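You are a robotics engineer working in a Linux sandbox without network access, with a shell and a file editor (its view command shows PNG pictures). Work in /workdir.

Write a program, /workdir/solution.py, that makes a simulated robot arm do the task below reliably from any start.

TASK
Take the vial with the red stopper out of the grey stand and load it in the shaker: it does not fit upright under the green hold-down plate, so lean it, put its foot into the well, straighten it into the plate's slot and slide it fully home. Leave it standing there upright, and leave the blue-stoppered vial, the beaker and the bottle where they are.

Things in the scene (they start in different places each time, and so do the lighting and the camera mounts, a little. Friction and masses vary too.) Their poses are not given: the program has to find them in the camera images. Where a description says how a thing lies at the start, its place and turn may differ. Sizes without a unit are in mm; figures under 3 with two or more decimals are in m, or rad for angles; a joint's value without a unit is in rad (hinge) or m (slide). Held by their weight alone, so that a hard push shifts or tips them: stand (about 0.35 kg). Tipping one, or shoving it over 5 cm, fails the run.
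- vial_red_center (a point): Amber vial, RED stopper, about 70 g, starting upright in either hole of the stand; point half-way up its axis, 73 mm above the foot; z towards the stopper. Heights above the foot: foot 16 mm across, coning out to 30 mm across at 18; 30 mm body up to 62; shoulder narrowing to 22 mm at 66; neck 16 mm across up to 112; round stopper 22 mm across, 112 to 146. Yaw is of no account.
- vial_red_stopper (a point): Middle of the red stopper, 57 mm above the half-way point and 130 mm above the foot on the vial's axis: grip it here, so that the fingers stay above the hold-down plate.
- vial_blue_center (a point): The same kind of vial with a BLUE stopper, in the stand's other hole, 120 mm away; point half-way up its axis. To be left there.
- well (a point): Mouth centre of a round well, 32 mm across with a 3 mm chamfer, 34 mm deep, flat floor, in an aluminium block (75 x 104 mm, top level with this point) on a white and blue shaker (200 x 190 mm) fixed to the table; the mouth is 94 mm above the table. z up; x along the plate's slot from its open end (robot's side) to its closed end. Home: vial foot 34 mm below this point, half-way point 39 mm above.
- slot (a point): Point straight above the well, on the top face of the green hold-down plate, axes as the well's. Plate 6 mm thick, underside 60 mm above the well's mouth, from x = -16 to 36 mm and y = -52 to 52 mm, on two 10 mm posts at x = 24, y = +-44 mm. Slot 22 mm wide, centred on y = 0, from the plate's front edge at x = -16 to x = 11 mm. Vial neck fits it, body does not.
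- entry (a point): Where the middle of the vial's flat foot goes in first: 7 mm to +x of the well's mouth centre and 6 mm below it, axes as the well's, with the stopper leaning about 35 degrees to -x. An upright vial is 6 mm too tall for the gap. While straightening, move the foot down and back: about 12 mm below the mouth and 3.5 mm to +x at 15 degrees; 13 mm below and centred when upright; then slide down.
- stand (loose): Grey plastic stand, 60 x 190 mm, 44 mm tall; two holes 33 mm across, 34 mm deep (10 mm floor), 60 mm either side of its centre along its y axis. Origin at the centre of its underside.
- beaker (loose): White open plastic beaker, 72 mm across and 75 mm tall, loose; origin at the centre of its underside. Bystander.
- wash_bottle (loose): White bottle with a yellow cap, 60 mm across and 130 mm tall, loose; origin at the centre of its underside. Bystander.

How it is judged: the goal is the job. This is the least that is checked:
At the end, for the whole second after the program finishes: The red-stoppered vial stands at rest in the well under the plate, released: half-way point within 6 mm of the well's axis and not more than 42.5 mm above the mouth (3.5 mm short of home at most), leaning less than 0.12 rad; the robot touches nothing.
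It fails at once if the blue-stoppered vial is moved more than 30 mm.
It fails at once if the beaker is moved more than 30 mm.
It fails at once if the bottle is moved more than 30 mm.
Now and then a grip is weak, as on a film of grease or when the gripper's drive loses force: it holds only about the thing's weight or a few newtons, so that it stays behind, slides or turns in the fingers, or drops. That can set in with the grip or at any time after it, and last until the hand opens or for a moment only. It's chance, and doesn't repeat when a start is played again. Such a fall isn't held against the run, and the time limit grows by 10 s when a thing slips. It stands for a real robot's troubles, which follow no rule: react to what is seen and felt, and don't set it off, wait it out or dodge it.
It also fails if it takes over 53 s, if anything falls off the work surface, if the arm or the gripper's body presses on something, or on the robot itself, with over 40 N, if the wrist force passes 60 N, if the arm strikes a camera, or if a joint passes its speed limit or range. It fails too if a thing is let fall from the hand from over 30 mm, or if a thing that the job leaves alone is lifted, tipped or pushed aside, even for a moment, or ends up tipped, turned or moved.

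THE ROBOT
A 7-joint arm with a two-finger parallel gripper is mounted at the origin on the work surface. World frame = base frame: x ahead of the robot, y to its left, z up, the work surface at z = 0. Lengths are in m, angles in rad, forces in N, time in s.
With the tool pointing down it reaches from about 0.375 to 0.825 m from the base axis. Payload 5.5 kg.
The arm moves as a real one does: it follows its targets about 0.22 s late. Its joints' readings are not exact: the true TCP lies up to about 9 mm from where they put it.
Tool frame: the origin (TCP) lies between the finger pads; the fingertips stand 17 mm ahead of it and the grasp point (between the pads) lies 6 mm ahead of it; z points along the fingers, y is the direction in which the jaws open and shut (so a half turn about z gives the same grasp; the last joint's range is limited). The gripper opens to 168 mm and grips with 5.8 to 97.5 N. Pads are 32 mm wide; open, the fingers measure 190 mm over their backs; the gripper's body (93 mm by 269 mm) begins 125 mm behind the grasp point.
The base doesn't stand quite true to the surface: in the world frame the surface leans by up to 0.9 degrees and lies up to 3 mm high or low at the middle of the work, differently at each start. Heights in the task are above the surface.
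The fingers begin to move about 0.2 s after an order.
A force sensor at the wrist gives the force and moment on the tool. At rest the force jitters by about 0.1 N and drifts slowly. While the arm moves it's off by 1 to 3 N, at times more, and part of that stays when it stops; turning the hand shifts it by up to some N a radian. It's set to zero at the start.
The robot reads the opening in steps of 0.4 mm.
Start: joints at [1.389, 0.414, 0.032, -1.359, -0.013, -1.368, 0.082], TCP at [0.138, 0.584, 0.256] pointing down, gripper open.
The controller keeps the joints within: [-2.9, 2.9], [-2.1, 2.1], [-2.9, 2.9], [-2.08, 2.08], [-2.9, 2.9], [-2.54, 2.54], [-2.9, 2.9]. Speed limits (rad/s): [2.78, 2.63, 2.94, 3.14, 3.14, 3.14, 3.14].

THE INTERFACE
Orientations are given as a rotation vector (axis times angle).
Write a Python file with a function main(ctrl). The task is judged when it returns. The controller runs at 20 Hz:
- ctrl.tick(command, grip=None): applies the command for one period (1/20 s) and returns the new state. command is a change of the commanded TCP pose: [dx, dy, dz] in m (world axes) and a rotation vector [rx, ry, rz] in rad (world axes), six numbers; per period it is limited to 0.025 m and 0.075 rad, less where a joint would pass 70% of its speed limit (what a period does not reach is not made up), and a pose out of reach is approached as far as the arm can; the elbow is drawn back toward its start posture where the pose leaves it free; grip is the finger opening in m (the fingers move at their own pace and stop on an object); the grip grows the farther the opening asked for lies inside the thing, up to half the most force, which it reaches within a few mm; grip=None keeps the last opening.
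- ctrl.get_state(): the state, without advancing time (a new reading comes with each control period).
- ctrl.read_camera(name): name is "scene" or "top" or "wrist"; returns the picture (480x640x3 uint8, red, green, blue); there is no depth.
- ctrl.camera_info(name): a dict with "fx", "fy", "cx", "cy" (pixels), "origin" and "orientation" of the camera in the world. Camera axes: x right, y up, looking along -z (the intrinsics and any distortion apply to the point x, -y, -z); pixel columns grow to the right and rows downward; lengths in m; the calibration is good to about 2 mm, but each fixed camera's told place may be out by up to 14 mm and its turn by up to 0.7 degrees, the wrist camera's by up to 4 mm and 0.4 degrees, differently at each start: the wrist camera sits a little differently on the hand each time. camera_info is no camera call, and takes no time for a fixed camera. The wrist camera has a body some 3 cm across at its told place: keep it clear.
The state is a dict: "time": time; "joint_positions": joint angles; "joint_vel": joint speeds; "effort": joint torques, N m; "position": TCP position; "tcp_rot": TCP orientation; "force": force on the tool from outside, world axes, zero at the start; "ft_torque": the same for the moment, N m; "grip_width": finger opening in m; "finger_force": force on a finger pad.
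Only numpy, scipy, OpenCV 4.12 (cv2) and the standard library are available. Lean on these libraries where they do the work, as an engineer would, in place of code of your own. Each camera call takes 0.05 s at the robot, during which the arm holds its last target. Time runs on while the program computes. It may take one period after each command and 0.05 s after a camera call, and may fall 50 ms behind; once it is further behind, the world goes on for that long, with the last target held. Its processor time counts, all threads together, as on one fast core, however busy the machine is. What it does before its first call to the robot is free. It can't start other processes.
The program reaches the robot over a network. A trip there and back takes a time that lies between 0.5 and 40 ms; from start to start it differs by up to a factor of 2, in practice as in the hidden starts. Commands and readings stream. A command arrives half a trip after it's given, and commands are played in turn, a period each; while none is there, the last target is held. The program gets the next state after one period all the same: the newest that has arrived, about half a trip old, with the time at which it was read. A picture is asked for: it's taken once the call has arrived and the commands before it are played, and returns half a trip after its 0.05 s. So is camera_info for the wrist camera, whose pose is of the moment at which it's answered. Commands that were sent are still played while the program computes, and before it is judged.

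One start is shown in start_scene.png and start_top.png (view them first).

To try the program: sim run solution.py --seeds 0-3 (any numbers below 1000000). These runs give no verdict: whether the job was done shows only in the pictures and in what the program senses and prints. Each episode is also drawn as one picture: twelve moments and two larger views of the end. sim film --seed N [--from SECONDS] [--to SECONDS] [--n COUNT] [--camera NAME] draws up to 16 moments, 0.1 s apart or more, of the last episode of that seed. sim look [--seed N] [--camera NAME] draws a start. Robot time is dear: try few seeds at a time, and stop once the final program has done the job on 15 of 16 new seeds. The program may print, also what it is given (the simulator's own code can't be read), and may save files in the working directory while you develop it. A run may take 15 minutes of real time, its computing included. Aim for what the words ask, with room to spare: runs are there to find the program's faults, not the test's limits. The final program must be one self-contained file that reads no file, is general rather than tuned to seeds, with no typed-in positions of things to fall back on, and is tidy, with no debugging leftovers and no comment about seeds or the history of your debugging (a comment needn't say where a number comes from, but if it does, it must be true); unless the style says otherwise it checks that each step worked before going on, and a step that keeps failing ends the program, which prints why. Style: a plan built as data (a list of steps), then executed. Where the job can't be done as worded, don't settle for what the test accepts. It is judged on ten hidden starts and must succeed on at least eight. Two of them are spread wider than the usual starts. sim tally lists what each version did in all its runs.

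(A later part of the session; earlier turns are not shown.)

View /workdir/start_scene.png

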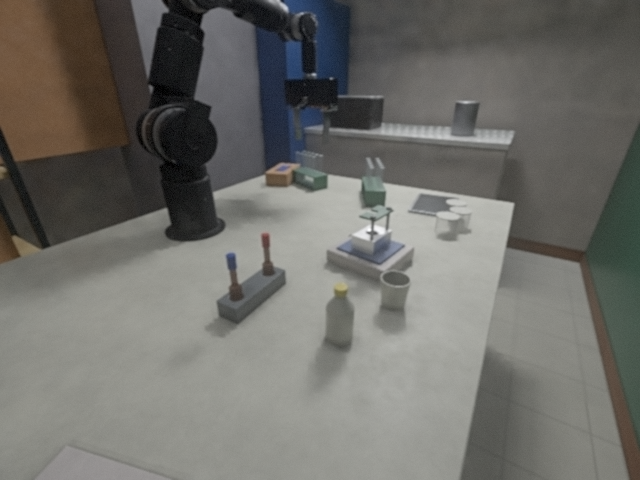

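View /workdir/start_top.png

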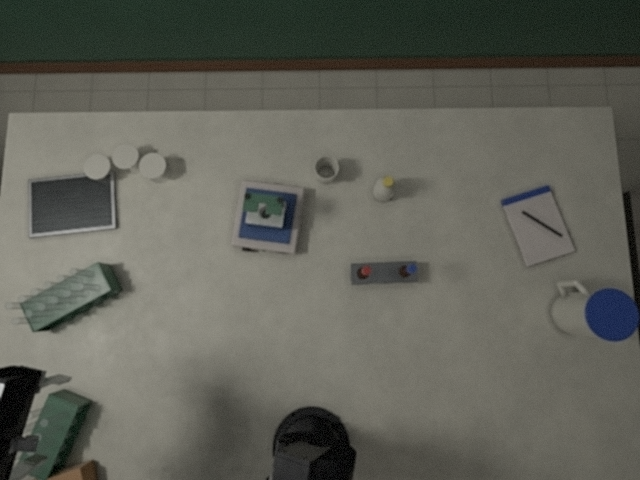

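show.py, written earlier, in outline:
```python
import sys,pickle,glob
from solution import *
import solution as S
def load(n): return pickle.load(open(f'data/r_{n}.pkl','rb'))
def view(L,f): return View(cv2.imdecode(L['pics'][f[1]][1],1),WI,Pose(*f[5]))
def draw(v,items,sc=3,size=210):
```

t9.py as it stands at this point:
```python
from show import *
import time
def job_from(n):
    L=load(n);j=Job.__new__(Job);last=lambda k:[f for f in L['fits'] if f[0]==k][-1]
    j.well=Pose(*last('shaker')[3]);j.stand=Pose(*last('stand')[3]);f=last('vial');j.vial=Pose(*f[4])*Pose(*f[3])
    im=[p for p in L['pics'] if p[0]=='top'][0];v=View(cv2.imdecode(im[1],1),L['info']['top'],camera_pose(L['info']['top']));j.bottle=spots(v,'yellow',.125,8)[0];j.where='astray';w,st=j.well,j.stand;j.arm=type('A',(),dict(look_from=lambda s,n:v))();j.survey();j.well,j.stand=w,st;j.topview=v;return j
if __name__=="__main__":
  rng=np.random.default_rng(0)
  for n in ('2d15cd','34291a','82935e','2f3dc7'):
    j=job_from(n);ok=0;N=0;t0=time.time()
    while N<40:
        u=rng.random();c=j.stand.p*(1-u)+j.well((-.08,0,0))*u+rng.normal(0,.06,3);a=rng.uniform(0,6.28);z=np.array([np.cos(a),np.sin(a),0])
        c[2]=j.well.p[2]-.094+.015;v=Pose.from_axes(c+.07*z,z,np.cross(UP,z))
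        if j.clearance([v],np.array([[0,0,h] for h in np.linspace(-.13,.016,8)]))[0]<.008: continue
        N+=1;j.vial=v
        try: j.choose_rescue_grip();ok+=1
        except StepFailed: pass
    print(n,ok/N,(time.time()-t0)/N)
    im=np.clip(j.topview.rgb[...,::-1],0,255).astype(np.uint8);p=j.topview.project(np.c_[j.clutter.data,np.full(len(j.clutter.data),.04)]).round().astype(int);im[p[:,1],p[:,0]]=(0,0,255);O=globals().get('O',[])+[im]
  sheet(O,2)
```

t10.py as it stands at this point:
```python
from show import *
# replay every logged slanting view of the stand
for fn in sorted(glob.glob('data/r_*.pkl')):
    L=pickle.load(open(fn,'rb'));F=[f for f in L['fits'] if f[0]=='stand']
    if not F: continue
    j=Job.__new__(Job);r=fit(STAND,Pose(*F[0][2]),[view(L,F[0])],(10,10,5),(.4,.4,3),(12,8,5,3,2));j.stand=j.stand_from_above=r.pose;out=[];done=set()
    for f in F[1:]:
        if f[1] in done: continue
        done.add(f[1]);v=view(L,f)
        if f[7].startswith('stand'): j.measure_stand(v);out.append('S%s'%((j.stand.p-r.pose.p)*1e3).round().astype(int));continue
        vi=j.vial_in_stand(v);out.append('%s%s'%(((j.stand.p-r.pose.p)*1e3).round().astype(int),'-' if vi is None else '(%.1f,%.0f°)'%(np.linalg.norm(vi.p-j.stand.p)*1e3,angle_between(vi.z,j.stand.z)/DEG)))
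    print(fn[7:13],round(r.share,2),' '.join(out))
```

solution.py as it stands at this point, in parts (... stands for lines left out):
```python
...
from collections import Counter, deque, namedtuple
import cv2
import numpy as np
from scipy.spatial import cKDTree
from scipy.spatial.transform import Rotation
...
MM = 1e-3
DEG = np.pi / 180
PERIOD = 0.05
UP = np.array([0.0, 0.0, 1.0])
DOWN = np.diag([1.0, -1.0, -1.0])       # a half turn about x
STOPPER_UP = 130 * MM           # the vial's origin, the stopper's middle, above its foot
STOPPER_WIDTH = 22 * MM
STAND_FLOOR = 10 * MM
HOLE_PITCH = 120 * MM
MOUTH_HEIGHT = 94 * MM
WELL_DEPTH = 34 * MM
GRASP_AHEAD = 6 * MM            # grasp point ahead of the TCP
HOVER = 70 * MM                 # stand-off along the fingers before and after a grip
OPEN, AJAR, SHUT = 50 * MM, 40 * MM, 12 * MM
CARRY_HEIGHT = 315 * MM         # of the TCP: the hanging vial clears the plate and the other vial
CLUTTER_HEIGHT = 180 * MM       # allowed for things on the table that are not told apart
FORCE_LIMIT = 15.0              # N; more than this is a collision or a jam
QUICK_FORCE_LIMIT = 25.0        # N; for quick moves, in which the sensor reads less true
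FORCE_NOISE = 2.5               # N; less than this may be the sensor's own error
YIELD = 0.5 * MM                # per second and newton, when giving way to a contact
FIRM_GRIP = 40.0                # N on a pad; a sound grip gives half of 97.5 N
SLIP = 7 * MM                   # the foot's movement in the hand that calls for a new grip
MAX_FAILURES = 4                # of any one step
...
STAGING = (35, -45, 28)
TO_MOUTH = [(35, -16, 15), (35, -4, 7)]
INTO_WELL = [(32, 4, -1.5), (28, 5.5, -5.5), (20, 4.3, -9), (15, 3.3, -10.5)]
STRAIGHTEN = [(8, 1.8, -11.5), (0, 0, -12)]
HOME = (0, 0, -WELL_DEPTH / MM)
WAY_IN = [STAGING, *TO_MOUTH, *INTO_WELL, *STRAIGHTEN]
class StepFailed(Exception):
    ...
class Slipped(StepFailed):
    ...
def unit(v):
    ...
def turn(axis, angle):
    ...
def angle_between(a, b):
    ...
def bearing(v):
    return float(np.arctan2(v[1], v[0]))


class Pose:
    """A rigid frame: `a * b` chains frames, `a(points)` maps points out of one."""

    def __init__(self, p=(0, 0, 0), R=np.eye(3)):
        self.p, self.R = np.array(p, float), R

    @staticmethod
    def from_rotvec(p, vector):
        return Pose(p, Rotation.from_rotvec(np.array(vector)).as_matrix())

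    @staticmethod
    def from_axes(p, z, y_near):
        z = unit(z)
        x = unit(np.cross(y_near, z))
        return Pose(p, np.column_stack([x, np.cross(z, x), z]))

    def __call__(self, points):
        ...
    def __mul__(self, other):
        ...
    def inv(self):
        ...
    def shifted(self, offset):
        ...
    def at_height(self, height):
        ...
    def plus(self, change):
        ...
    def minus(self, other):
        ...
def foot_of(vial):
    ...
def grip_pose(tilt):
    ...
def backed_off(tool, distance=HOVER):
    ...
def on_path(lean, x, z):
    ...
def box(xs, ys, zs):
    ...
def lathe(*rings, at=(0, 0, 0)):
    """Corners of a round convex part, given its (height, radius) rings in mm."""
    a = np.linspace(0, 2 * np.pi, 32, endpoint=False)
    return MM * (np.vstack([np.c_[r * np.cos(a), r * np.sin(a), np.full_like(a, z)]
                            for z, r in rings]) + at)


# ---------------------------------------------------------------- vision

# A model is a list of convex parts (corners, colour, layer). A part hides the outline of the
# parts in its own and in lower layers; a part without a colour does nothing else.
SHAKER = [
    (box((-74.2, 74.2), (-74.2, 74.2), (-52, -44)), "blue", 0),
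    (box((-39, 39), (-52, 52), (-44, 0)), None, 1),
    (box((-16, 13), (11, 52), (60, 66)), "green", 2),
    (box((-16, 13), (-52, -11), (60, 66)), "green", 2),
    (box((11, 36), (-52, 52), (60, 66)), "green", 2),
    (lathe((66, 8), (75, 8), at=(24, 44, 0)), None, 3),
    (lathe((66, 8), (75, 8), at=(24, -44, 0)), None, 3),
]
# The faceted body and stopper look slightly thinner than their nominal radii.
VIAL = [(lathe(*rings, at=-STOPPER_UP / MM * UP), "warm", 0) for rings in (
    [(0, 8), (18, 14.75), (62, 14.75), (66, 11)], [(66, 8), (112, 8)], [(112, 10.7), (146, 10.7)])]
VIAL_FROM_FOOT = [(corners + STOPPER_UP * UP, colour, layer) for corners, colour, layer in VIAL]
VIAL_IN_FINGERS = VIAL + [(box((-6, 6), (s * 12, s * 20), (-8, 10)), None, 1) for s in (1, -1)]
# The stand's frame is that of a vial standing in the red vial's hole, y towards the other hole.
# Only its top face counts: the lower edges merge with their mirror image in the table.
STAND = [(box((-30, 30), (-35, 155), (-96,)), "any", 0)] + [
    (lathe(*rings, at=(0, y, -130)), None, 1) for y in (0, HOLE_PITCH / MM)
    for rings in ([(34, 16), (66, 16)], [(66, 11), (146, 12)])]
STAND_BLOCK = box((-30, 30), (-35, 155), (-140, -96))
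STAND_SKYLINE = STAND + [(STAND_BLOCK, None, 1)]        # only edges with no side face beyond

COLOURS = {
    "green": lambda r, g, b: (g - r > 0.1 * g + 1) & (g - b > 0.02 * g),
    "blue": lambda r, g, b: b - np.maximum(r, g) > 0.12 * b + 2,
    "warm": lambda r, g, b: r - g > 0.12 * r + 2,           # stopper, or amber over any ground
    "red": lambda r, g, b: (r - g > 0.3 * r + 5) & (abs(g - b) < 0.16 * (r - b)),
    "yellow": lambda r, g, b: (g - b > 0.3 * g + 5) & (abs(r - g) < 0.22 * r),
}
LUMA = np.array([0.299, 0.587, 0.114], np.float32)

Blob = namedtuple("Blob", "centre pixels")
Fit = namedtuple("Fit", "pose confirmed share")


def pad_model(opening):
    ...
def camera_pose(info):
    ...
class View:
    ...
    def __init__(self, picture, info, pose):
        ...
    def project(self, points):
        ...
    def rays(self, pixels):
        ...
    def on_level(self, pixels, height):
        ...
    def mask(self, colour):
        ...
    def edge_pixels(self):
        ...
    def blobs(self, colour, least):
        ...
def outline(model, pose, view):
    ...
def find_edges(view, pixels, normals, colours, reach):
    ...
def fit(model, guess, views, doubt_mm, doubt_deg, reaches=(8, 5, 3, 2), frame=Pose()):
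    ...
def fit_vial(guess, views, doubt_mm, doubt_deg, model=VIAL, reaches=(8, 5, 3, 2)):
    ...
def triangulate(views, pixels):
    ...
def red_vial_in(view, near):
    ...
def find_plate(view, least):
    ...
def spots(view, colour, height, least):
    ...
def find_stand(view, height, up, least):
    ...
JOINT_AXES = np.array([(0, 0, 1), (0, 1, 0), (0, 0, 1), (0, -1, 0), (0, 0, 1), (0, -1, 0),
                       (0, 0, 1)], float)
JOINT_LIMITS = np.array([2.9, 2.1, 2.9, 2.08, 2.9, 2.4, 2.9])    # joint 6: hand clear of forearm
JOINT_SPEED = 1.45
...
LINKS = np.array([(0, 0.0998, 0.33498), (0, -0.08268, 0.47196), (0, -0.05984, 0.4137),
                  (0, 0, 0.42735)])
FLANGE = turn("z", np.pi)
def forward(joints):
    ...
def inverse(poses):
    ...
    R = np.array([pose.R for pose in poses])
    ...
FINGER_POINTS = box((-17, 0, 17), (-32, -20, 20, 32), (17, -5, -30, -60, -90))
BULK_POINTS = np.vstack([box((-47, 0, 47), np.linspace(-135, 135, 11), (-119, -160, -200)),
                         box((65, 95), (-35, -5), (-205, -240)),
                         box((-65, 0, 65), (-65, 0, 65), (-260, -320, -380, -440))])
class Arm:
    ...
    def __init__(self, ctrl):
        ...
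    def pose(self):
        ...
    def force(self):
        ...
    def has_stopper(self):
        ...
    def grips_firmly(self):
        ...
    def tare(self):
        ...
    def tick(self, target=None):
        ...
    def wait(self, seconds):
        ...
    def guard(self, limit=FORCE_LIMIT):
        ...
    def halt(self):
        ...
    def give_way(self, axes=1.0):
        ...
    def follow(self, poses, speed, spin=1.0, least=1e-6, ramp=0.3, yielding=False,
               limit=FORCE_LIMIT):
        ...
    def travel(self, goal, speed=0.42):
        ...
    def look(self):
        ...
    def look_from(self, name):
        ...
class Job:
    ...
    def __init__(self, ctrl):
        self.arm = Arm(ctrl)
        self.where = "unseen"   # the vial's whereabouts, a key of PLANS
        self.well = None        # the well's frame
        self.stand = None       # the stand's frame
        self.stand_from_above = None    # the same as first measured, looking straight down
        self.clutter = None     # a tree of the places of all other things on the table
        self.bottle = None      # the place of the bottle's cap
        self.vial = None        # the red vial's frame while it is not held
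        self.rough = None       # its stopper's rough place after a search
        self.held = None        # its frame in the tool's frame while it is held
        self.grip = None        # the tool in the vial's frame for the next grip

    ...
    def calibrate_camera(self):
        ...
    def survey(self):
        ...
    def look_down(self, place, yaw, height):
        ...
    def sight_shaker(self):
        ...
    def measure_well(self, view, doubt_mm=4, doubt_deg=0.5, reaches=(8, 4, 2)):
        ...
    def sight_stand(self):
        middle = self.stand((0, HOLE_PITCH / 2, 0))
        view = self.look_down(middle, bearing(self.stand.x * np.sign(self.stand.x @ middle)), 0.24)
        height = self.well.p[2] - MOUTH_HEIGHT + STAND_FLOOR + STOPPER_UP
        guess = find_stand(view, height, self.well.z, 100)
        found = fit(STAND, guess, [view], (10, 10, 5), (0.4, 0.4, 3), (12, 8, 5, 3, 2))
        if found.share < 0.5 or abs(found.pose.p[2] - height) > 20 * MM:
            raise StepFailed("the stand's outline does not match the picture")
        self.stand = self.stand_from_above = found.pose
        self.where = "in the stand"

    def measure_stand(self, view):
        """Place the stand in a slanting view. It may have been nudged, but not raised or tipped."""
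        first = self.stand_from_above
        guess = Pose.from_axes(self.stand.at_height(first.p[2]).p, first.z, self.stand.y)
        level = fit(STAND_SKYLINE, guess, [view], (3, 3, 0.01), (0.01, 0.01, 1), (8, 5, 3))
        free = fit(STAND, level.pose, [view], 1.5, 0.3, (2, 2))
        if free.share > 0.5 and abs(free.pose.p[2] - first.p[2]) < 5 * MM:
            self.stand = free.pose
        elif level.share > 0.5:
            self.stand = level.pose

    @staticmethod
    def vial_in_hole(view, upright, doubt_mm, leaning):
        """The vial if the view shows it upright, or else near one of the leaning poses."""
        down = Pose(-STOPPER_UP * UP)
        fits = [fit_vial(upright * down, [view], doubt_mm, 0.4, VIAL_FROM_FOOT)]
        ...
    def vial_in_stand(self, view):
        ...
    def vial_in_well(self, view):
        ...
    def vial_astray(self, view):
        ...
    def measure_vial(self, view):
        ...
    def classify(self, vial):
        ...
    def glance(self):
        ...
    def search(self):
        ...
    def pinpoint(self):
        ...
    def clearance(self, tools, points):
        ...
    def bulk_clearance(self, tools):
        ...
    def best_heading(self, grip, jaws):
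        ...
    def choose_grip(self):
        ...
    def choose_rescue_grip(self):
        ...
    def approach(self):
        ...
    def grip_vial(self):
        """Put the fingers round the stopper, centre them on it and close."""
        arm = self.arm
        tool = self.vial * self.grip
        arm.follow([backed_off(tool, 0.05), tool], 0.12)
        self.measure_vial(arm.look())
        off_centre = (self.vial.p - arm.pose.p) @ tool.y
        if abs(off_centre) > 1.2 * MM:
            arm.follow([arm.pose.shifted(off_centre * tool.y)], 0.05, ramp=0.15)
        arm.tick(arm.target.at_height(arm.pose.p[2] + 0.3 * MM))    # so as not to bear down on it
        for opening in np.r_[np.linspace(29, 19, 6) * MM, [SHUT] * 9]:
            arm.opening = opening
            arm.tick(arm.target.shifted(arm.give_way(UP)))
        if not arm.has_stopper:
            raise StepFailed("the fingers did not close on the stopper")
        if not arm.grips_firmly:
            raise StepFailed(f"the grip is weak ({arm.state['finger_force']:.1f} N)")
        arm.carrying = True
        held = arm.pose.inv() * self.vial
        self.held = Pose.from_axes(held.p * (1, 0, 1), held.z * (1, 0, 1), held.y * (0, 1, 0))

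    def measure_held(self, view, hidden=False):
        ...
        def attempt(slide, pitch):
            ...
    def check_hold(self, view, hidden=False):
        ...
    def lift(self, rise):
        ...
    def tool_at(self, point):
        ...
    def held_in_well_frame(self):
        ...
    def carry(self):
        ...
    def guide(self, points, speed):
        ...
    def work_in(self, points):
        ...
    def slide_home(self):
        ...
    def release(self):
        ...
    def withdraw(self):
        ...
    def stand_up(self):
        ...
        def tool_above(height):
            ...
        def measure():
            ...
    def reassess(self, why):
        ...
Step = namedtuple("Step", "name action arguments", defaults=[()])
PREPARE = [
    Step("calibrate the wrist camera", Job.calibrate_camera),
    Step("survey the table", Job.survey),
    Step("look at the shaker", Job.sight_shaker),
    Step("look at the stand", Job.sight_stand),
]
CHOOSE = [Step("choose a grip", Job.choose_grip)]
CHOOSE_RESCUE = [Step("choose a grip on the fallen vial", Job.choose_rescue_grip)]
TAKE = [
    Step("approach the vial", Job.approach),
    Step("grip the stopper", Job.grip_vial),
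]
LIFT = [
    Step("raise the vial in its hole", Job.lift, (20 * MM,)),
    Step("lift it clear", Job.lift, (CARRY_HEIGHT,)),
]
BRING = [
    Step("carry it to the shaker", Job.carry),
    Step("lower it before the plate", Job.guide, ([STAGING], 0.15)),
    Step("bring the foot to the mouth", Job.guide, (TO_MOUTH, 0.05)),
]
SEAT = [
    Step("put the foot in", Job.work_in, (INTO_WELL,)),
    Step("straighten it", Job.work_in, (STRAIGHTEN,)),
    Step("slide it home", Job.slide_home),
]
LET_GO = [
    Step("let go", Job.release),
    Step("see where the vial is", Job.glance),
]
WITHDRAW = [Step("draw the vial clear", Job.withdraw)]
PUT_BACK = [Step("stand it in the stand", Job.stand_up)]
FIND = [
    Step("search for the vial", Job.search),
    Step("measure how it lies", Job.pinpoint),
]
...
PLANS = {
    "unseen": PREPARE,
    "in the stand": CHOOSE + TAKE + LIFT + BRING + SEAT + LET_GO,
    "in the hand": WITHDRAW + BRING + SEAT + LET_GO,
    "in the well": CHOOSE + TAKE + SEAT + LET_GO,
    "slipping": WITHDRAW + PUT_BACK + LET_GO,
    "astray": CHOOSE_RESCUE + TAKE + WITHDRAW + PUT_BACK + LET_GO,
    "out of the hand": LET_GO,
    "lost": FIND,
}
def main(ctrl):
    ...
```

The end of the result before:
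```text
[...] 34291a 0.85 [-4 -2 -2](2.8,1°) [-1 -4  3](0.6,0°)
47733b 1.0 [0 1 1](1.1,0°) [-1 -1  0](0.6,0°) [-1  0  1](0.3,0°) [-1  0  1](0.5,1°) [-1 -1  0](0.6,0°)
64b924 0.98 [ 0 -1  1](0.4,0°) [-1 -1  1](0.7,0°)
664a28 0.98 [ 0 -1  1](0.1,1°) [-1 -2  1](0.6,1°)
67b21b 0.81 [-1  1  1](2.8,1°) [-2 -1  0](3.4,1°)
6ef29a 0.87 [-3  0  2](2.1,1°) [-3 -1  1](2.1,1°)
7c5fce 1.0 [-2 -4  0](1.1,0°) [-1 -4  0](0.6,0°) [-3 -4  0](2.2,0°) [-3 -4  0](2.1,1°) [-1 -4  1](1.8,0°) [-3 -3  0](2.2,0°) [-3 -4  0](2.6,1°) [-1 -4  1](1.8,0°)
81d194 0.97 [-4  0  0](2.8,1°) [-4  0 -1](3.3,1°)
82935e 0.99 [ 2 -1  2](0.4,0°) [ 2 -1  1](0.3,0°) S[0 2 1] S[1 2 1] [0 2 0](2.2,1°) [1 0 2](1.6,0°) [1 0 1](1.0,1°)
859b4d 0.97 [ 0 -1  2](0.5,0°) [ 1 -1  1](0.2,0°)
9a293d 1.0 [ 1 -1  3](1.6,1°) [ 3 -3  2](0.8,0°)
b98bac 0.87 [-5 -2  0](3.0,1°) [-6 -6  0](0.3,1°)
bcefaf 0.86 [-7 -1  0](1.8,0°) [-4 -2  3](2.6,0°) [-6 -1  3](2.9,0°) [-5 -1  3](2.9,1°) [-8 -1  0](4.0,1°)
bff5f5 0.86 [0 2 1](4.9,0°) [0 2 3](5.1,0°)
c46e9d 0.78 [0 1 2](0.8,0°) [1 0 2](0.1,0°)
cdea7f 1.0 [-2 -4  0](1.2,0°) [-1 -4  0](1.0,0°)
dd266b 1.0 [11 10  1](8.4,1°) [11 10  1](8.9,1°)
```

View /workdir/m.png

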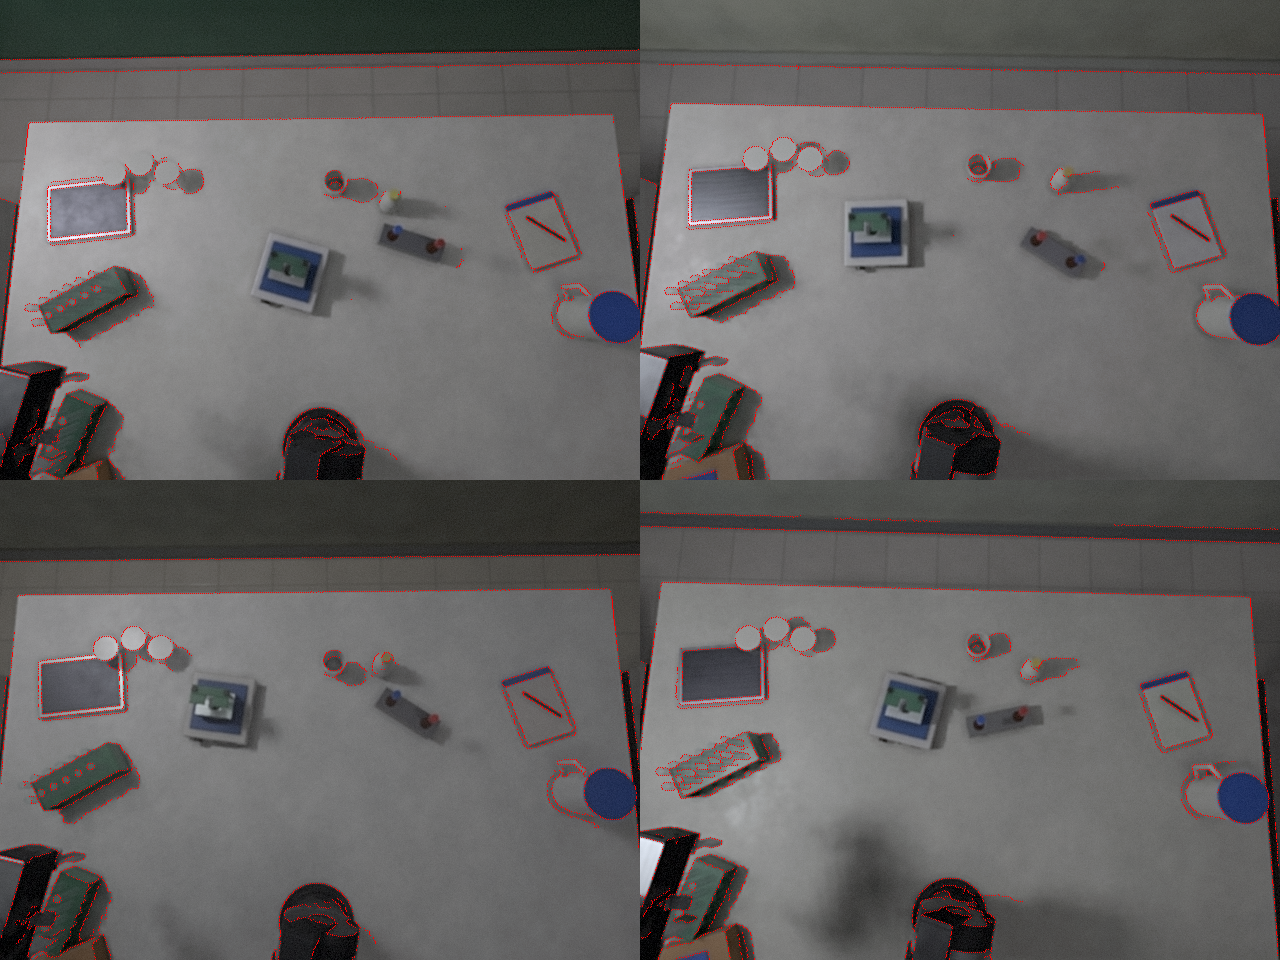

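```bash
cd /workdir; cat > t11.py <<'E'
from show import *
def variants(v,first,cur):
    guess=Pose.from_axes(cur.at_height(first.p[2]).p,first.z,cur.y)
    a=fit(STAND,guess,[v],2,.4,(7,4,3,2))
    b=fit(STAND,guess,[v],(2,2,.4),(.1,.1,.5),(7,5,3));b=fit(STAND,b.pose,[v],1.5,.3,(3,2))
    c=fit(STAND,guess,[v],(2,2,.4),(.1,.1,.5),(7,5,3,2))
    return a,b,c
E=[]
for fn in sorted(glob.glob('data/r_*.pkl')):
    L=pickle.load(open(fn,'rb'));F=[f for f in L['fits'] if f[0]=='stand']
    if not F or fn[7:13] in('664a28','7c5fce','dd266b','b98bac','81d194'): continue
    first=fit(STAND,Pose(*F[0][2]),[view(L,F[0])],(10,10,5),(.4,.4,3),(12,8,5,3,2)).pose
    for f in F[1:5]:
        v=view(L,f);o=[];e=[]
        for r in variants(v,first,first):
            vi=fit_vial(r.pose,[v],(3,3,.1),.4);d=np.linalg.norm(vi.pose.p-r.pose.p)*1e3;e.append(d)
            o.append('%-12s %.2f off %4.1f'%(((r.pose.p-first.p)*1e3).round().astype(int),r.share,d))
        if f[7][:4] in('appr','grip'):E.append(e)
        if max(e)>1.8: print(fn[7:13],f[7][:5],' | '.join(o))
print(np.mean(E,0),np.max(E,0),len(E))
E
python3 t11.py; cat > t12.py <<'E'
from t9 import *
for n in ('2d15cd','34291a','2f3dc7'):
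    j=job_from(n);print(n,j.stand.p*1e3,j.well.p*1e3,j.well.z/DEG,[(t,round(j.best_heading(grip_pose(t*DEG),UP)[1],2)) for t in (50,60,70,80,90,-50,-60,-70,-80,-90)])
    for c in (j.well.p,j.stand.p,(j.well.p+j.stand.p)/2+(-.1,0,0)):
        table = (j.well(-MOUTH_HEIGHT * UP) + foot_of(j.stand) - STAND_FLOOR * UP) / 2;print('  table z',table[2]*1e3,'flat',(j.well.p[2]-.094)*1e3, -((np.r_[c[:2],0]-table)@j.well.z)*1e3)
E
python3 t12.py
```

```text
0b6f3d appro [ 3 -1  6]   0.62 off  0.7 | [ 3 -1  6]   0.65 off  0.8 | [5 0 0]      0.63 off  4.0
0b6f3d grip  [3 0 4]      0.70 off  1.2 | [3 1 4]      0.67 off  1.1 | [4 1 2]      0.64 off  1.9
231994 appro [-3 -2  0]   0.89 off  2.7 | [-2 -2  0]   0.87 off  1.9 | [-1 -1  0]   0.79 off  1.0
231994 grip  [-3 -3 -1]   0.77 off  3.1 | [-1 -2  0]   0.68 off  1.2 | [ 0 -1  0]   0.64 off  0.8
2383bd appro [-4  0  1]   0.95 off  2.5 | [-4  0  1]   0.95 off  2.4 | [-3  0  0]   0.94 off  1.2
2383bd grip  [-5  0  1]   0.99 off  3.3 | [-5  0  0]   0.99 off  3.0 | [-3  0  0]   0.98 off  1.5
2d15cd appro [6 0 4]      0.91 off  2.2 | [7 0 3]      0.87 off  1.3 | [9 2 1]      0.79 off  0.7
2f3dc7 appro [-1 -1  2]   0.98 off  2.1 | [-1 -1  2]   0.97 off  1.9 | [-1 -1  1]   0.97 off  0.7
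2f3dc7 stand [2 2 2]      0.56 off  7.4 | [3 3 1]      0.51 off  5.7 | [3 3 0]      0.54 off  7.5
2f3dc7 stand [3 3 1]      0.50 off  3.9 | [3 3 1]      0.60 off  4.7 | [3 3 0]      0.60 off  4.6
34291a appro [-4 -2 -2]   0.85 off  3.0 | [-4 -2 -2]   0.84 off  2.7 | [-3 -2  0]   0.90 off  2.1
34291a grip  [-1 -4  3]   0.80 off  0.4 | [-1 -4  2]   0.77 off  0.7 | [-2 -3  1]   0.77 off  2.0
67b21b appro [-2  0  1]   0.92 off  3.2 | [-1  0  1]   0.92 off  2.9 | [0 2 0]      0.89 off  2.1
67b21b grip  [-3 -2 -1]   0.85 off  3.8 | [-3 -1  0]   0.85 off  3.5 | [0 0 0]      0.82 off  2.3
6ef29a appro [-3 -1  2]   0.88 off  2.2 | [-3  0  2]   0.81 off  2.1 | [-3 -1  1]   0.82 off  1.1
6ef29a grip  [-3 -1  1]   0.92 off  2.2 | [-3  0  1]   0.92 off  2.1 | [-2 -1  0]   0.91 off  1.2
82935e stand [0 2 1]      0.78 off 11.0 | [1 2 1]      0.78 off 11.3 | [1 2 0]      0.76 off 11.6
82935e stand [1 2 0]      0.78 off  7.3 | [1 2 0]      0.78 off  7.2 | [1 2 0]      0.78 off  7.2
bcefaf appro [-1 -1  8]   0.58 off  1.4 | [-5 -1  3]   0.54 off  2.0 | [-7 -1  0]   0.49 off  1.9
bcefaf grip  [ 2 -4  9]   0.69 off  3.1 | [-3 -3  4]   0.56 off  2.5 | [-6 -2  1]   0.53 off  3.0
bcefaf see w [-3 -1  8]   0.63 off  2.1 | [-5 -1  4]   0.55 off  3.1 | [-8  0  0]   0.51 off  2.8
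bcefaf appro [-2 -1  8]   0.63 off  2.3 | [-4 -1  5]   0.56 off  2.7 | [-7  0  0]   0.50 off  2.9
bff5f5 appro [-1  0  9]   0.89 off  3.6 | [0 2 2]      0.82 off  4.7 | [0 3 0]      0.80 off  5.4
bff5f5 grip  [-3 -1  9]   0.83 off  4.6 | [0 2 3]      0.70 off  5.0 | [0 3 1]      0.71 off  6.1
[1.6 1.5 1.4] [4.6 5.  6.1] 41
2d15cd [ 565.8 -326.3  137. ] [488.2  88.   88.5] [ 0.5  0.5 57.3] [(50, np.float64(0.17)), (60, np.float64(0.01)), (70, np.float64(-0.11)), (80, np.float64(-0.07)), (90, np.float64(-0.05)), (-50, np.float64(0.17)), (-60, np.float64(0.01)), (-70, np.float64(-0.11)), (-80, np.float64(-0.07)), (-90, np.float64(-0.05))]
  table z -4.234845828356595 flat -5.521098526655943 -5.681353034049992
  table z -4.234845828356595 flat -5.521098526655943 -2.7931785468016344
  table z -4.234845828356595 flat -5.521098526655943 -3.405875592338527
34291a [ 563.  -215.5  132.5] [575.6 257.1  89.8] [-0.1 -0.3 57.3] [(50, np.float64(0.16)), (60, np.float64(0.06)), (70, np.float64(-0.05)), (80, np.float64(-0.04)), (90, np.float64(-0.03)), (-50, np.float64(0.16)), (-60, np.float64(0.06)), (-70, np.float64(-0.05)), (-80, np.float64(-0.05)), (-90, np.float64(-0.17))]
  table z -5.810340289056626 flat -4.162361385289998 -4.6730017406130075
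  table z -5.810340289056626 flat -4.162361385289998 -6.953585621743628
  table z -5.810340289056626 flat -4.162361385289998 -6.0276205164889936
2f3dc7 [ 570.6 -187.3  143.5] [586.9 144.5  95.6] [ 0.7  0.3 57.3] [(50, np.float64(0.3)), (60, np.float64(0.31)), (70, np.float64(0.34)), (80, np.float64(0.35)), (90, np.float64(0.21)), (-50, np.float64(0.46)), (-60, np.float64(0.48)), (-70, np.float64(0.39)), (-80, np.float64(0.31)), (-90, np.float64(0.26))]
  table z 2.614103783178783 flat 1.580966645315221 1.606186937770993
  table z 2.614103783178783 flat 1.580966645315221 3.6707486549328836
  table z 2.614103783178783 flat 1.580966645315221 3.849529479222689
```

```bash
cd /workdir; python3 - <<'E'
from show import *
o=[]
for n in ('bff5f5','bcefaf','67b21b'):
    L=load(n);F=[f for f in L['fits'] if f[0]=='stand'];w=[f for f in L['fits'] if f[0]=='shaker'][0]
    print(n,'well',w[3][0]*1e3,w[3][1][:,2]/DEG,[(f[2][0]*1e3,f[3][0]*1e3,f[3][1][:,2]/DEG) for f in F[:3]])
    for f in F[:3]: o.append(cv2.resize(draw(view(L,f),[(STAND,Pose(*f[3]))],3,260),(660,660)))
sheet(o)
E
```

View /workdir/m.png

```text
bff5f5 well [684.4  54.7  96.4] [-0.2 -0.5 57.3] [(array([ 419.3, -267.2,  142.4]), array([ 417.1, -266.7,  125. ]), array([-0.4, -0.9, 57.3])), (array([ 417.1, -266.7,  125. ]), array([ 415.6, -267.2,  134. ]), array([-1.9, -0.6, 57.3])), (array([ 415.6, -267.2,  134. ]), array([ 413.4, -267. ,  134.7]), array([-3.1, -0.1, 57.2]))]
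bcefaf well [599.5 166.6  91.1] [ 1.2 -0.  57.3] [(array([ 441.6, -222.7,  137.1]), array([ 442.2, -223.6,  132.8]), array([ 1. , -0.5, 57.3])), (array([ 442.2, -223.6,  132.8]), array([ 440.4, -224.5,  140.4]), array([ 1.4, -0.1, 57.3])), (array([ 440.4, -224.5,  140.4]), array([ 444.3, -226.8,  141.8]), array([ 2.5, -0.7, 57.2]))]
67b21b well [549.2 238.3  94.8] [ 1.1 -0.4 57.3] [(array([ 482.7, -285.5,  140.8]), array([ 482.8, -285.1,  138.9]), array([ 1.2, -0.3, 57.3])), (array([ 482.8, -285.1,  138.9]), array([ 480.9, -285.2,  139.9]), array([-0.1, -0.8, 57.3])), (array([ 480.9, -285.2,  139.9]), array([ 479.1, -287.3,  138.2]), array([-0.8, -1.3, 57.3]))]
```

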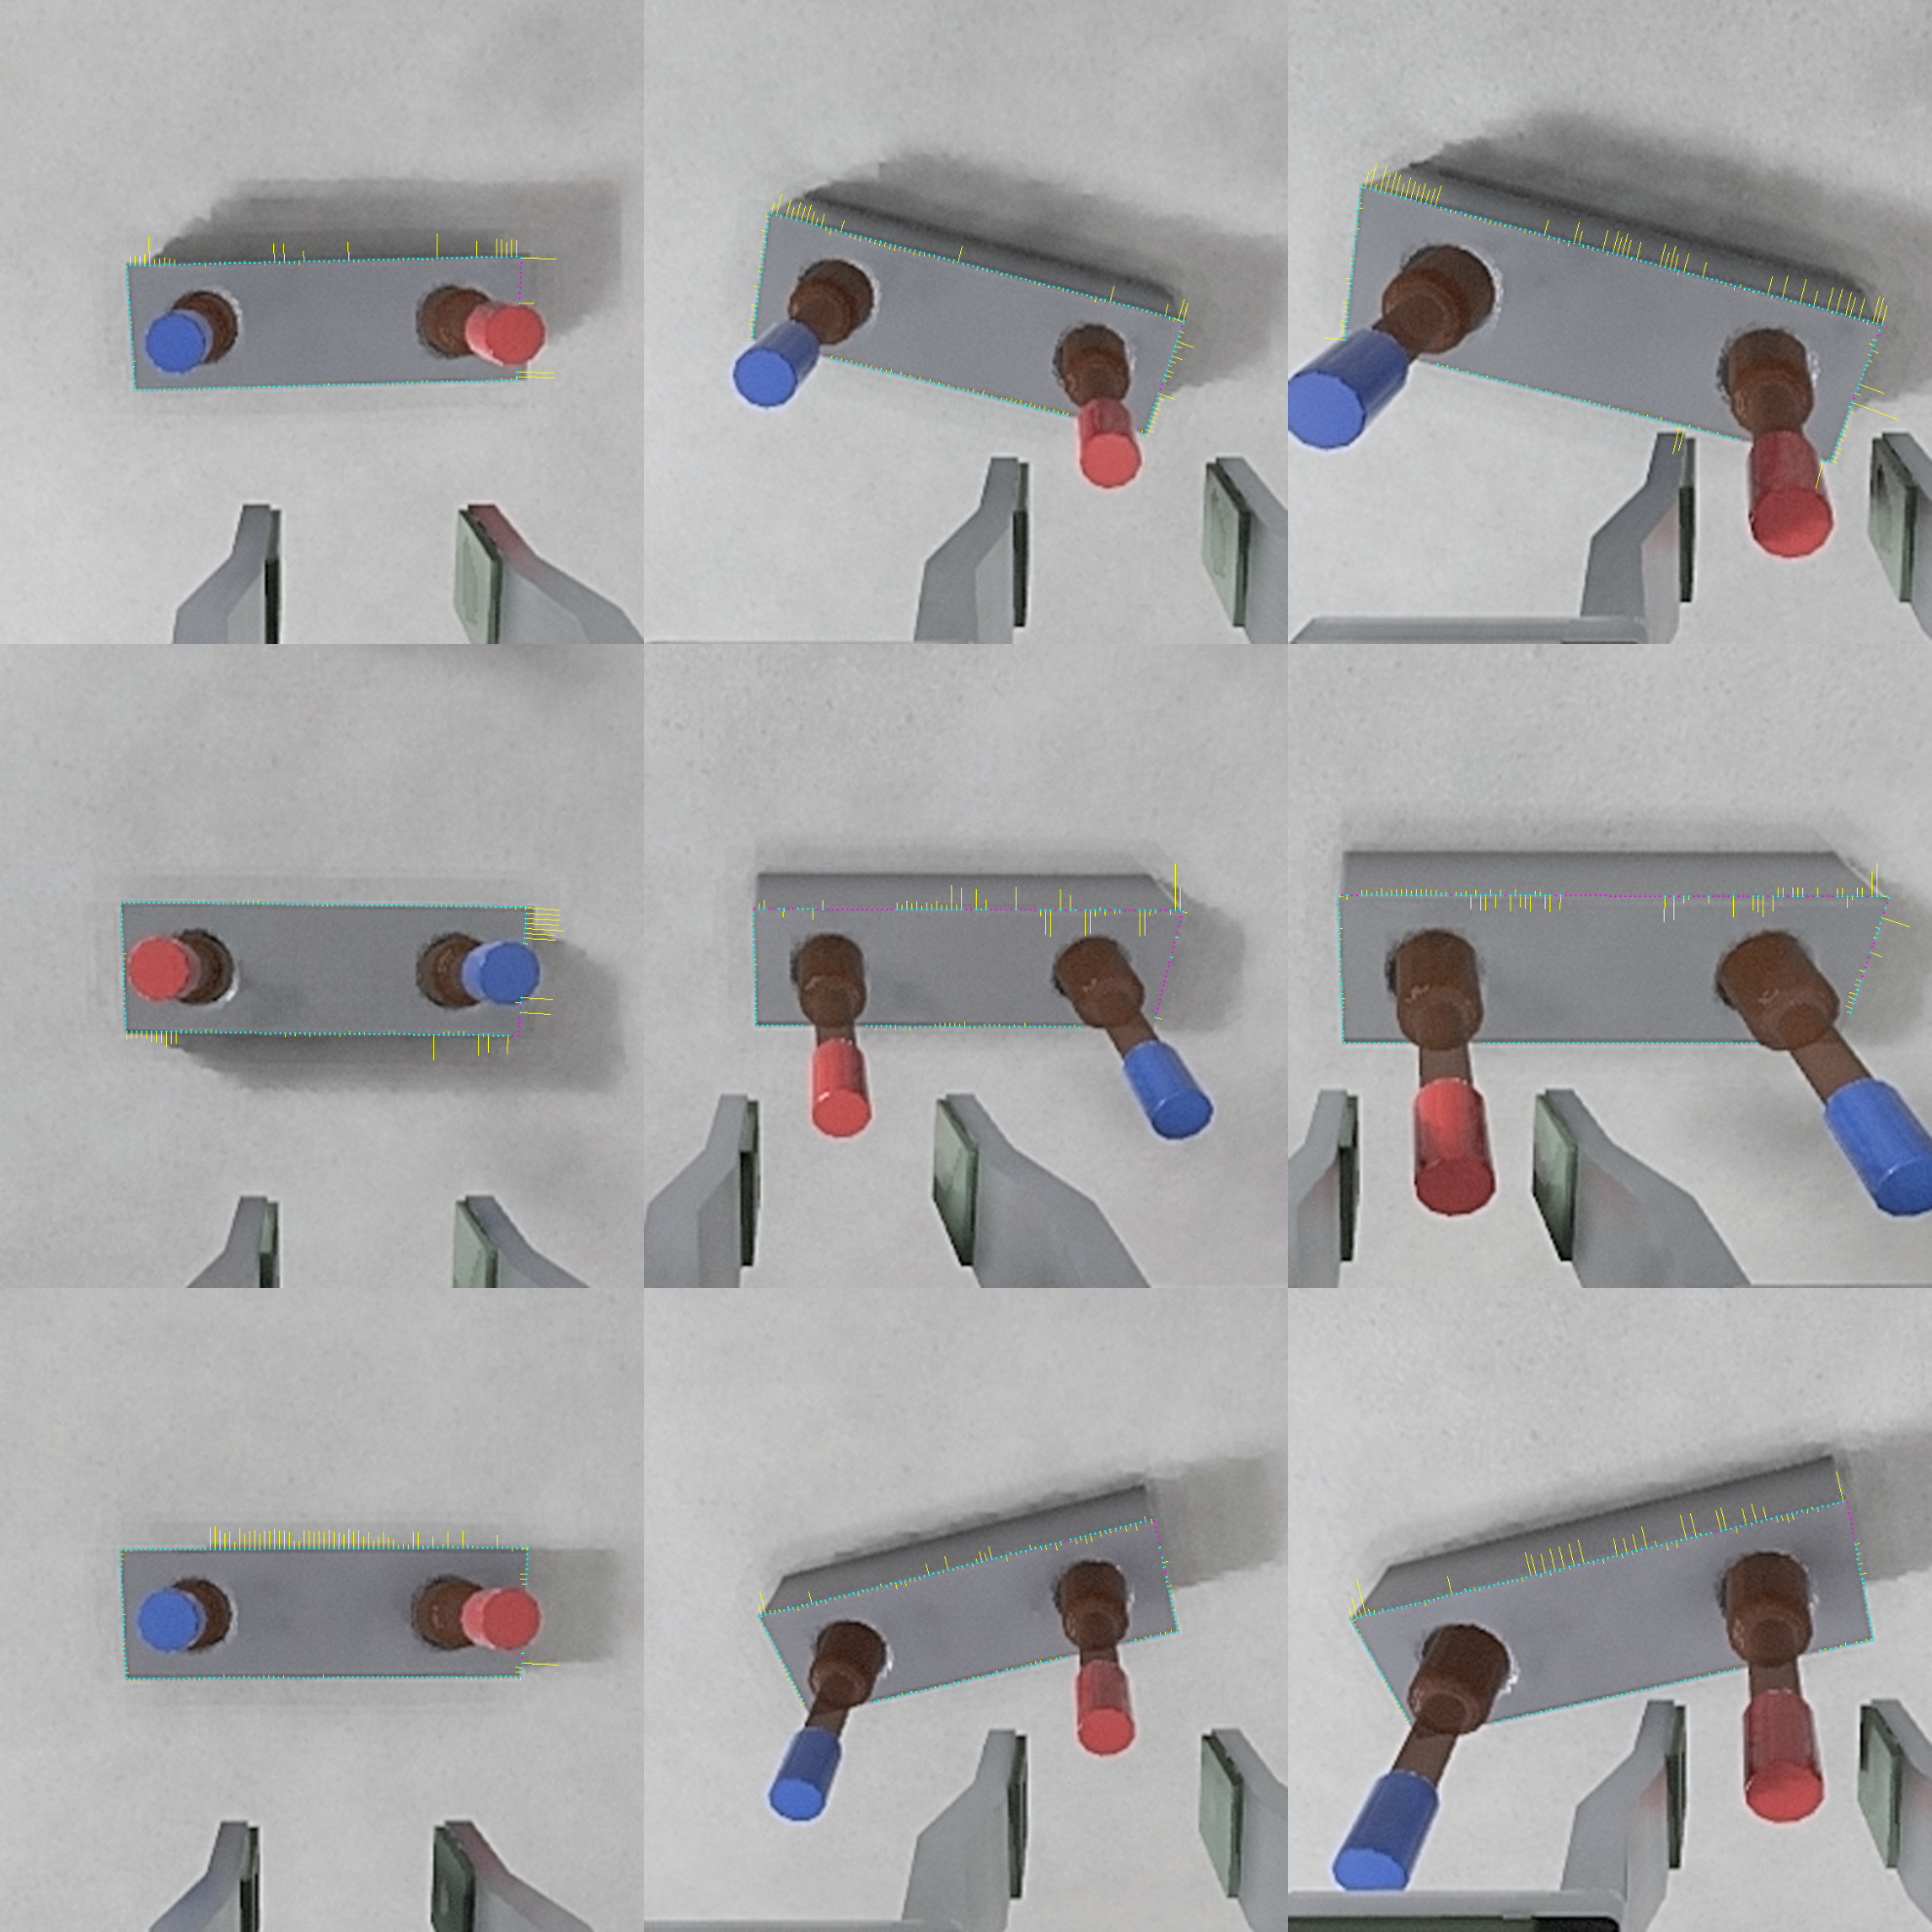

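```bash
cd /workdir; python3 - <<'E'
s=open('solution.py').read()
def rep(a,b):
    global s
    assert s.count(a)==1,(a,s.count(a)); s=s.replace(a,b)
a=s.index("STAND = [(box");b=s.index("COLOURS = {")
s=s[:a]+'''STAND_BLOCK = box((-30, 30), (-35, 155), (-140, -96))
STAND_TOP = [(box((-30, 30), (-35, 155), (-96,)), "any", 0)]
RED_IN_STAND, BLUE_IN_STAND = [
    [(lathe(*rings, at=(0, y, -130)), colour, 1) for rings, colour in (
        ([(34, 17.5)], None), ([(34, 14.75), (62, 14.75), (66, 11)], "warm"),
        ([(66, 8), (112, 8)], "warm"), ([(112, 10.7), (146, 10.7)], stopper))]
    for y, stopper in ((0, "warm"), (HOLE_PITCH / MM, "blue"))]
FULL_STAND = STAND_TOP + BLUE_IN_STAND + RED_IN_STAND
STAND = STAND_TOP + BLUE_IN_STAND + [(corners, None, 1) for corners, _, _ in RED_IN_STAND]

'''+s[b:]
rep("found = fit(STAND, guess, [view], (10, 10, 5), (0.4, 0.4, 3), (12, 8, 5, 3, 2))","found = fit(FULL_STAND, guess, [view], 10, (0.5, 0.5, 3), (10, 6, 4, 3, 2))")
rep("if found.share < 0.5 or abs","if found.share < 0.4 or abs")
rep("self.stand = self.stand_from_above = found.pose","self.stand = found.pose")
rep("        self.stand_from_above = None    # the same as first measured, looking straight down\n","        self.untouched = True   # both vials still stand as at the start\n")
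a=s.index("    def measure_stand(");b=s.index("    @staticmethod\n    def vial_in_hole")
s=s[:a]+'''    def measure_stand(self, view):
        """Place the stand afresh. Its distance shows best in the spacing of the untouched vials;
        later it may have been nudged, but not raised or tipped, so its height is kept."""
        if self.untouched:
            found = fit(FULL_STAND, self.stand, [view], 3, 0.4, (8, 5, 3, 2))
        else:
            found = fit(STAND, self.stand, [view], (3, 3, 0.1), (0.03, 0.03, 1), (8, 5, 3, 2))
        if found.share > 0.4:
            self.stand = found.pose

'''+s[b:]
rep("        for opening in np.r_","        self.untouched = False\n        for opening in np.r_")
open('solution.py','w').write(s)
w=open('wrap.txt').read()
w=w.replace("id(STAND_SKYLINE):'sky'","id(FULL_STAND):'stand'")
open('wrap.txt','w').write(w)
E
cat > t10.py <<'E'
from show import *
for fn in sorted(glob.glob('data/r_*.pkl')):
    L=pickle.load(open(fn,'rb'));F=[f for f in L['fits'] if f[0]=='stand']
    if not F: continue
    j=Job.__new__(Job);r=fit(FULL_STAND,Pose(*F[0][2]),[view(L,F[0])],10,(.5,.5,3),(10,6,4,3,2));j.stand=r.pose;out=[];j.untouched=True
    for f in F[1:]:
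        v=view(L,f)
        if f[7].startswith('stand'): j.measure_stand(v);out.append('S%s'%((j.stand.p-r.pose.p)*1e3).round().astype(int));continue
        vi=j.vial_in_stand(v);old=[g for g in L['fits'] if g[1]==f[1] and g[0]=='vial'][0];old=Pose(*old[4])*Pose(*old[3])
        out.append('%s%s'%(((j.stand.p-r.pose.p)*1e3).round().astype(int),'-' if vi is None else '(%.1f,%.1f°)'%(np.linalg.norm(vi.p-j.stand.p)*1e3,angle_between(vi.z,j.stand.z)/DEG)))
        if f[7].startswith('grip'): j.untouched=False;out.append('dz %.1f'%((vi.p-old.p)[2]*1e3))
    print(fn[7:13],round(r.share,2),'%.1f'%((r.pose.p-F[0][2][0])[2]*1e3),' '.join(out))
E
python3 t10.py; grep -E "slide it home|^    end" o1.txt | sed 's/.*foot//' | paste - -
```

```text
0b6f3d 0.86 -8.2 [4 1 2](1.5,0.4°) [4 0 3](1.5,0.7°) dz -0.4
0bd57d 0.86 2.6 [ 1 -1  2](0.2,0.2°) [ 0 -1  1](0.1,0.0°) dz -1.3 [0 0 1](0.3,0.2°) [0 0 1](0.5,0.1°) [ 0 -1  1](0.7,0.1°) dz -0.9
231994 0.84 1.0 [ 0 -1  0](0.1,0.1°) [ 0 -1 -1](0.2,1.2°) dz 0.2
2383bd 0.87 -0.6 [-2 -1  1](0.4,0.2°) [-2 -1  1](0.4,0.2°) dz -0.3
2499ac 0.94 2.7 [ 1 -1  3](0.2,0.3°) [ 1 -1  0](0.1,0.2°) dz -1.9
2d15cd 0.89 -0.1 [7 1 3](0.1,0.2°) [7 1 2](0.1,0.2°) dz -0.3
2f3dc7 0.91 1.7 [0 0 1](0.2,0.2°) [ 1 -1  0](0.1,0.2°) dz -0.6 S[3 2 0] S[3 3 0] [2 3 0](9.6,7.4°) S[-4 -1  0] S[-4 -1  0] [-4 -1  0](2.0,0.4°) [-4  3  0](1.3,0.3°) [-4  2  0](1.7,0.2°) dz -3.1
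34291a 0.79 -3.3 [-2 -2  0](0.1,0.2°) [ 0 -2  1](0.0,0.1°) dz 1.2
47733b 0.92 3.9 [-1  1  0](0.2,0.1°) [-1  0  0](0.2,0.2°) dz -0.2 [-1  0  0](1.2,0.2°) [-1  0  0](1.1,0.2°) [-1  0  0](1.0,0.3°) dz -0.6
64b924 0.91 -6.0 [-1 -1  1](0.3,0.6°) [-1 -1  0](0.2,0.2°) dz -1.8
664a28 0.9 -6.0 [ 0 -1  1](0.3,0.9°) [-1 -1  0](0.1,0.7°) dz -15.4
67b21b 0.76 -2.8 [0 0 0](0.3,0.1°) [ 0 -1  0](0.1,0.2°) dz -0.7
6ef29a 0.84 1.6 [-1 -1  2](0.3,0.1°) [-1 -1  1](0.3,0.2°) dz 0.0
7c5fce 0.93 -2.8 [-1 -3  0](0.2,0.2°) [-1 -4  0](0.1,0.1°) dz -11.9 [-2 -4  0](1.9,0.3°) [-2 -4  0](1.3,0.2°) [-1 -4  0](1.4,0.1°) dz -13.8 [-2 -3  0](1.5,0.1°) [-2 -4  0](2.0,0.3°) [-1 -4  0](1.6,0.2°) dz -12.9
81d194 0.88 -0.5 [-2 -1  1](0.7,0.3°) [-1 -1  0](0.5,0.3°) dz 0.1
82935e 0.94 -3.6 [ 2 -1  1](0.4,0.1°) [ 1 -1  1](0.3,0.5°) dz -0.9 S[0 1 1] S[0 1 1] [-1  1  1](1.6,0.6°) [0 1 1](1.6,0.3°) [0 0 1](1.6,0.5°) dz -0.7
859b4d 0.91 -4.8 [0 0 2](0.1,0.1°) [0 0 1](0.2,0.1°) dz -1.2
9a293d 0.93 -0.6 [ 2 -1  3](0.0,0.1°) [ 2 -2  2](0.1,0.1°) dz -0.5
b98bac 0.81 -3.5 [-2 -2  0](0.1,0.2°) [-1 -2  2](0.0,0.1°) dz -0.2
bcefaf 0.83 3.5 [0 0 1](0.1,0.6°) [-1 -1  0](0.2,0.1°) dz -1.6 [-2  0  0](1.7,0.3°) [-2  0  0](1.3,0.4°) [-1  0  0](1.5,0.4°) dz -1.6
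bff5f5 0.77 -9.0 [2 0 2](0.2,0.5°) [1 0 2](0.2,0.7°) dz 0.3
c46e9d 0.82 -0.7 [1 1 2](0.6,0.1°) [1 0 2](0.5,0.2°) dz -0.3
cdea7f 0.92 -2.8 [-1 -3  0](0.2,0.2°) [-1 -4  0](0.1,0.0°) dz 0.1
dd266b 0.89 -0.1 [7 1 3](0.1,0.2°) [7 1 2](0.2,0.2°) dz -0.5
 [  0.2   0.2 -36.1] shares 	    end 29.4 data/r_47733b.pkl
 [ -0.3   0.2 -36.2] shares 	    end 24.8 data/r_6ef29a.pkl
 [  0.4   0.2 -37.1] shares 	    end 24.9 data/r_231994.pkl
 [  0.2   0.3 -33.9] shares 	    end 59.8 data/r_2f3dc7.pkl
 [  0.    0.2 -34.5] shares 	    end 24.1 data/r_859b4d.pkl
 [  0.    0.2 -35.8] shares 	    end 28.8 data/r_bcefaf.pkl
 [  0.    0.2 -34.9] shares 	    end 24.5 data/r_9a293d.pkl
 [  0.5   0.2 -36.8] shares 	    end 24.5 data/r_bff5f5.pkl
```

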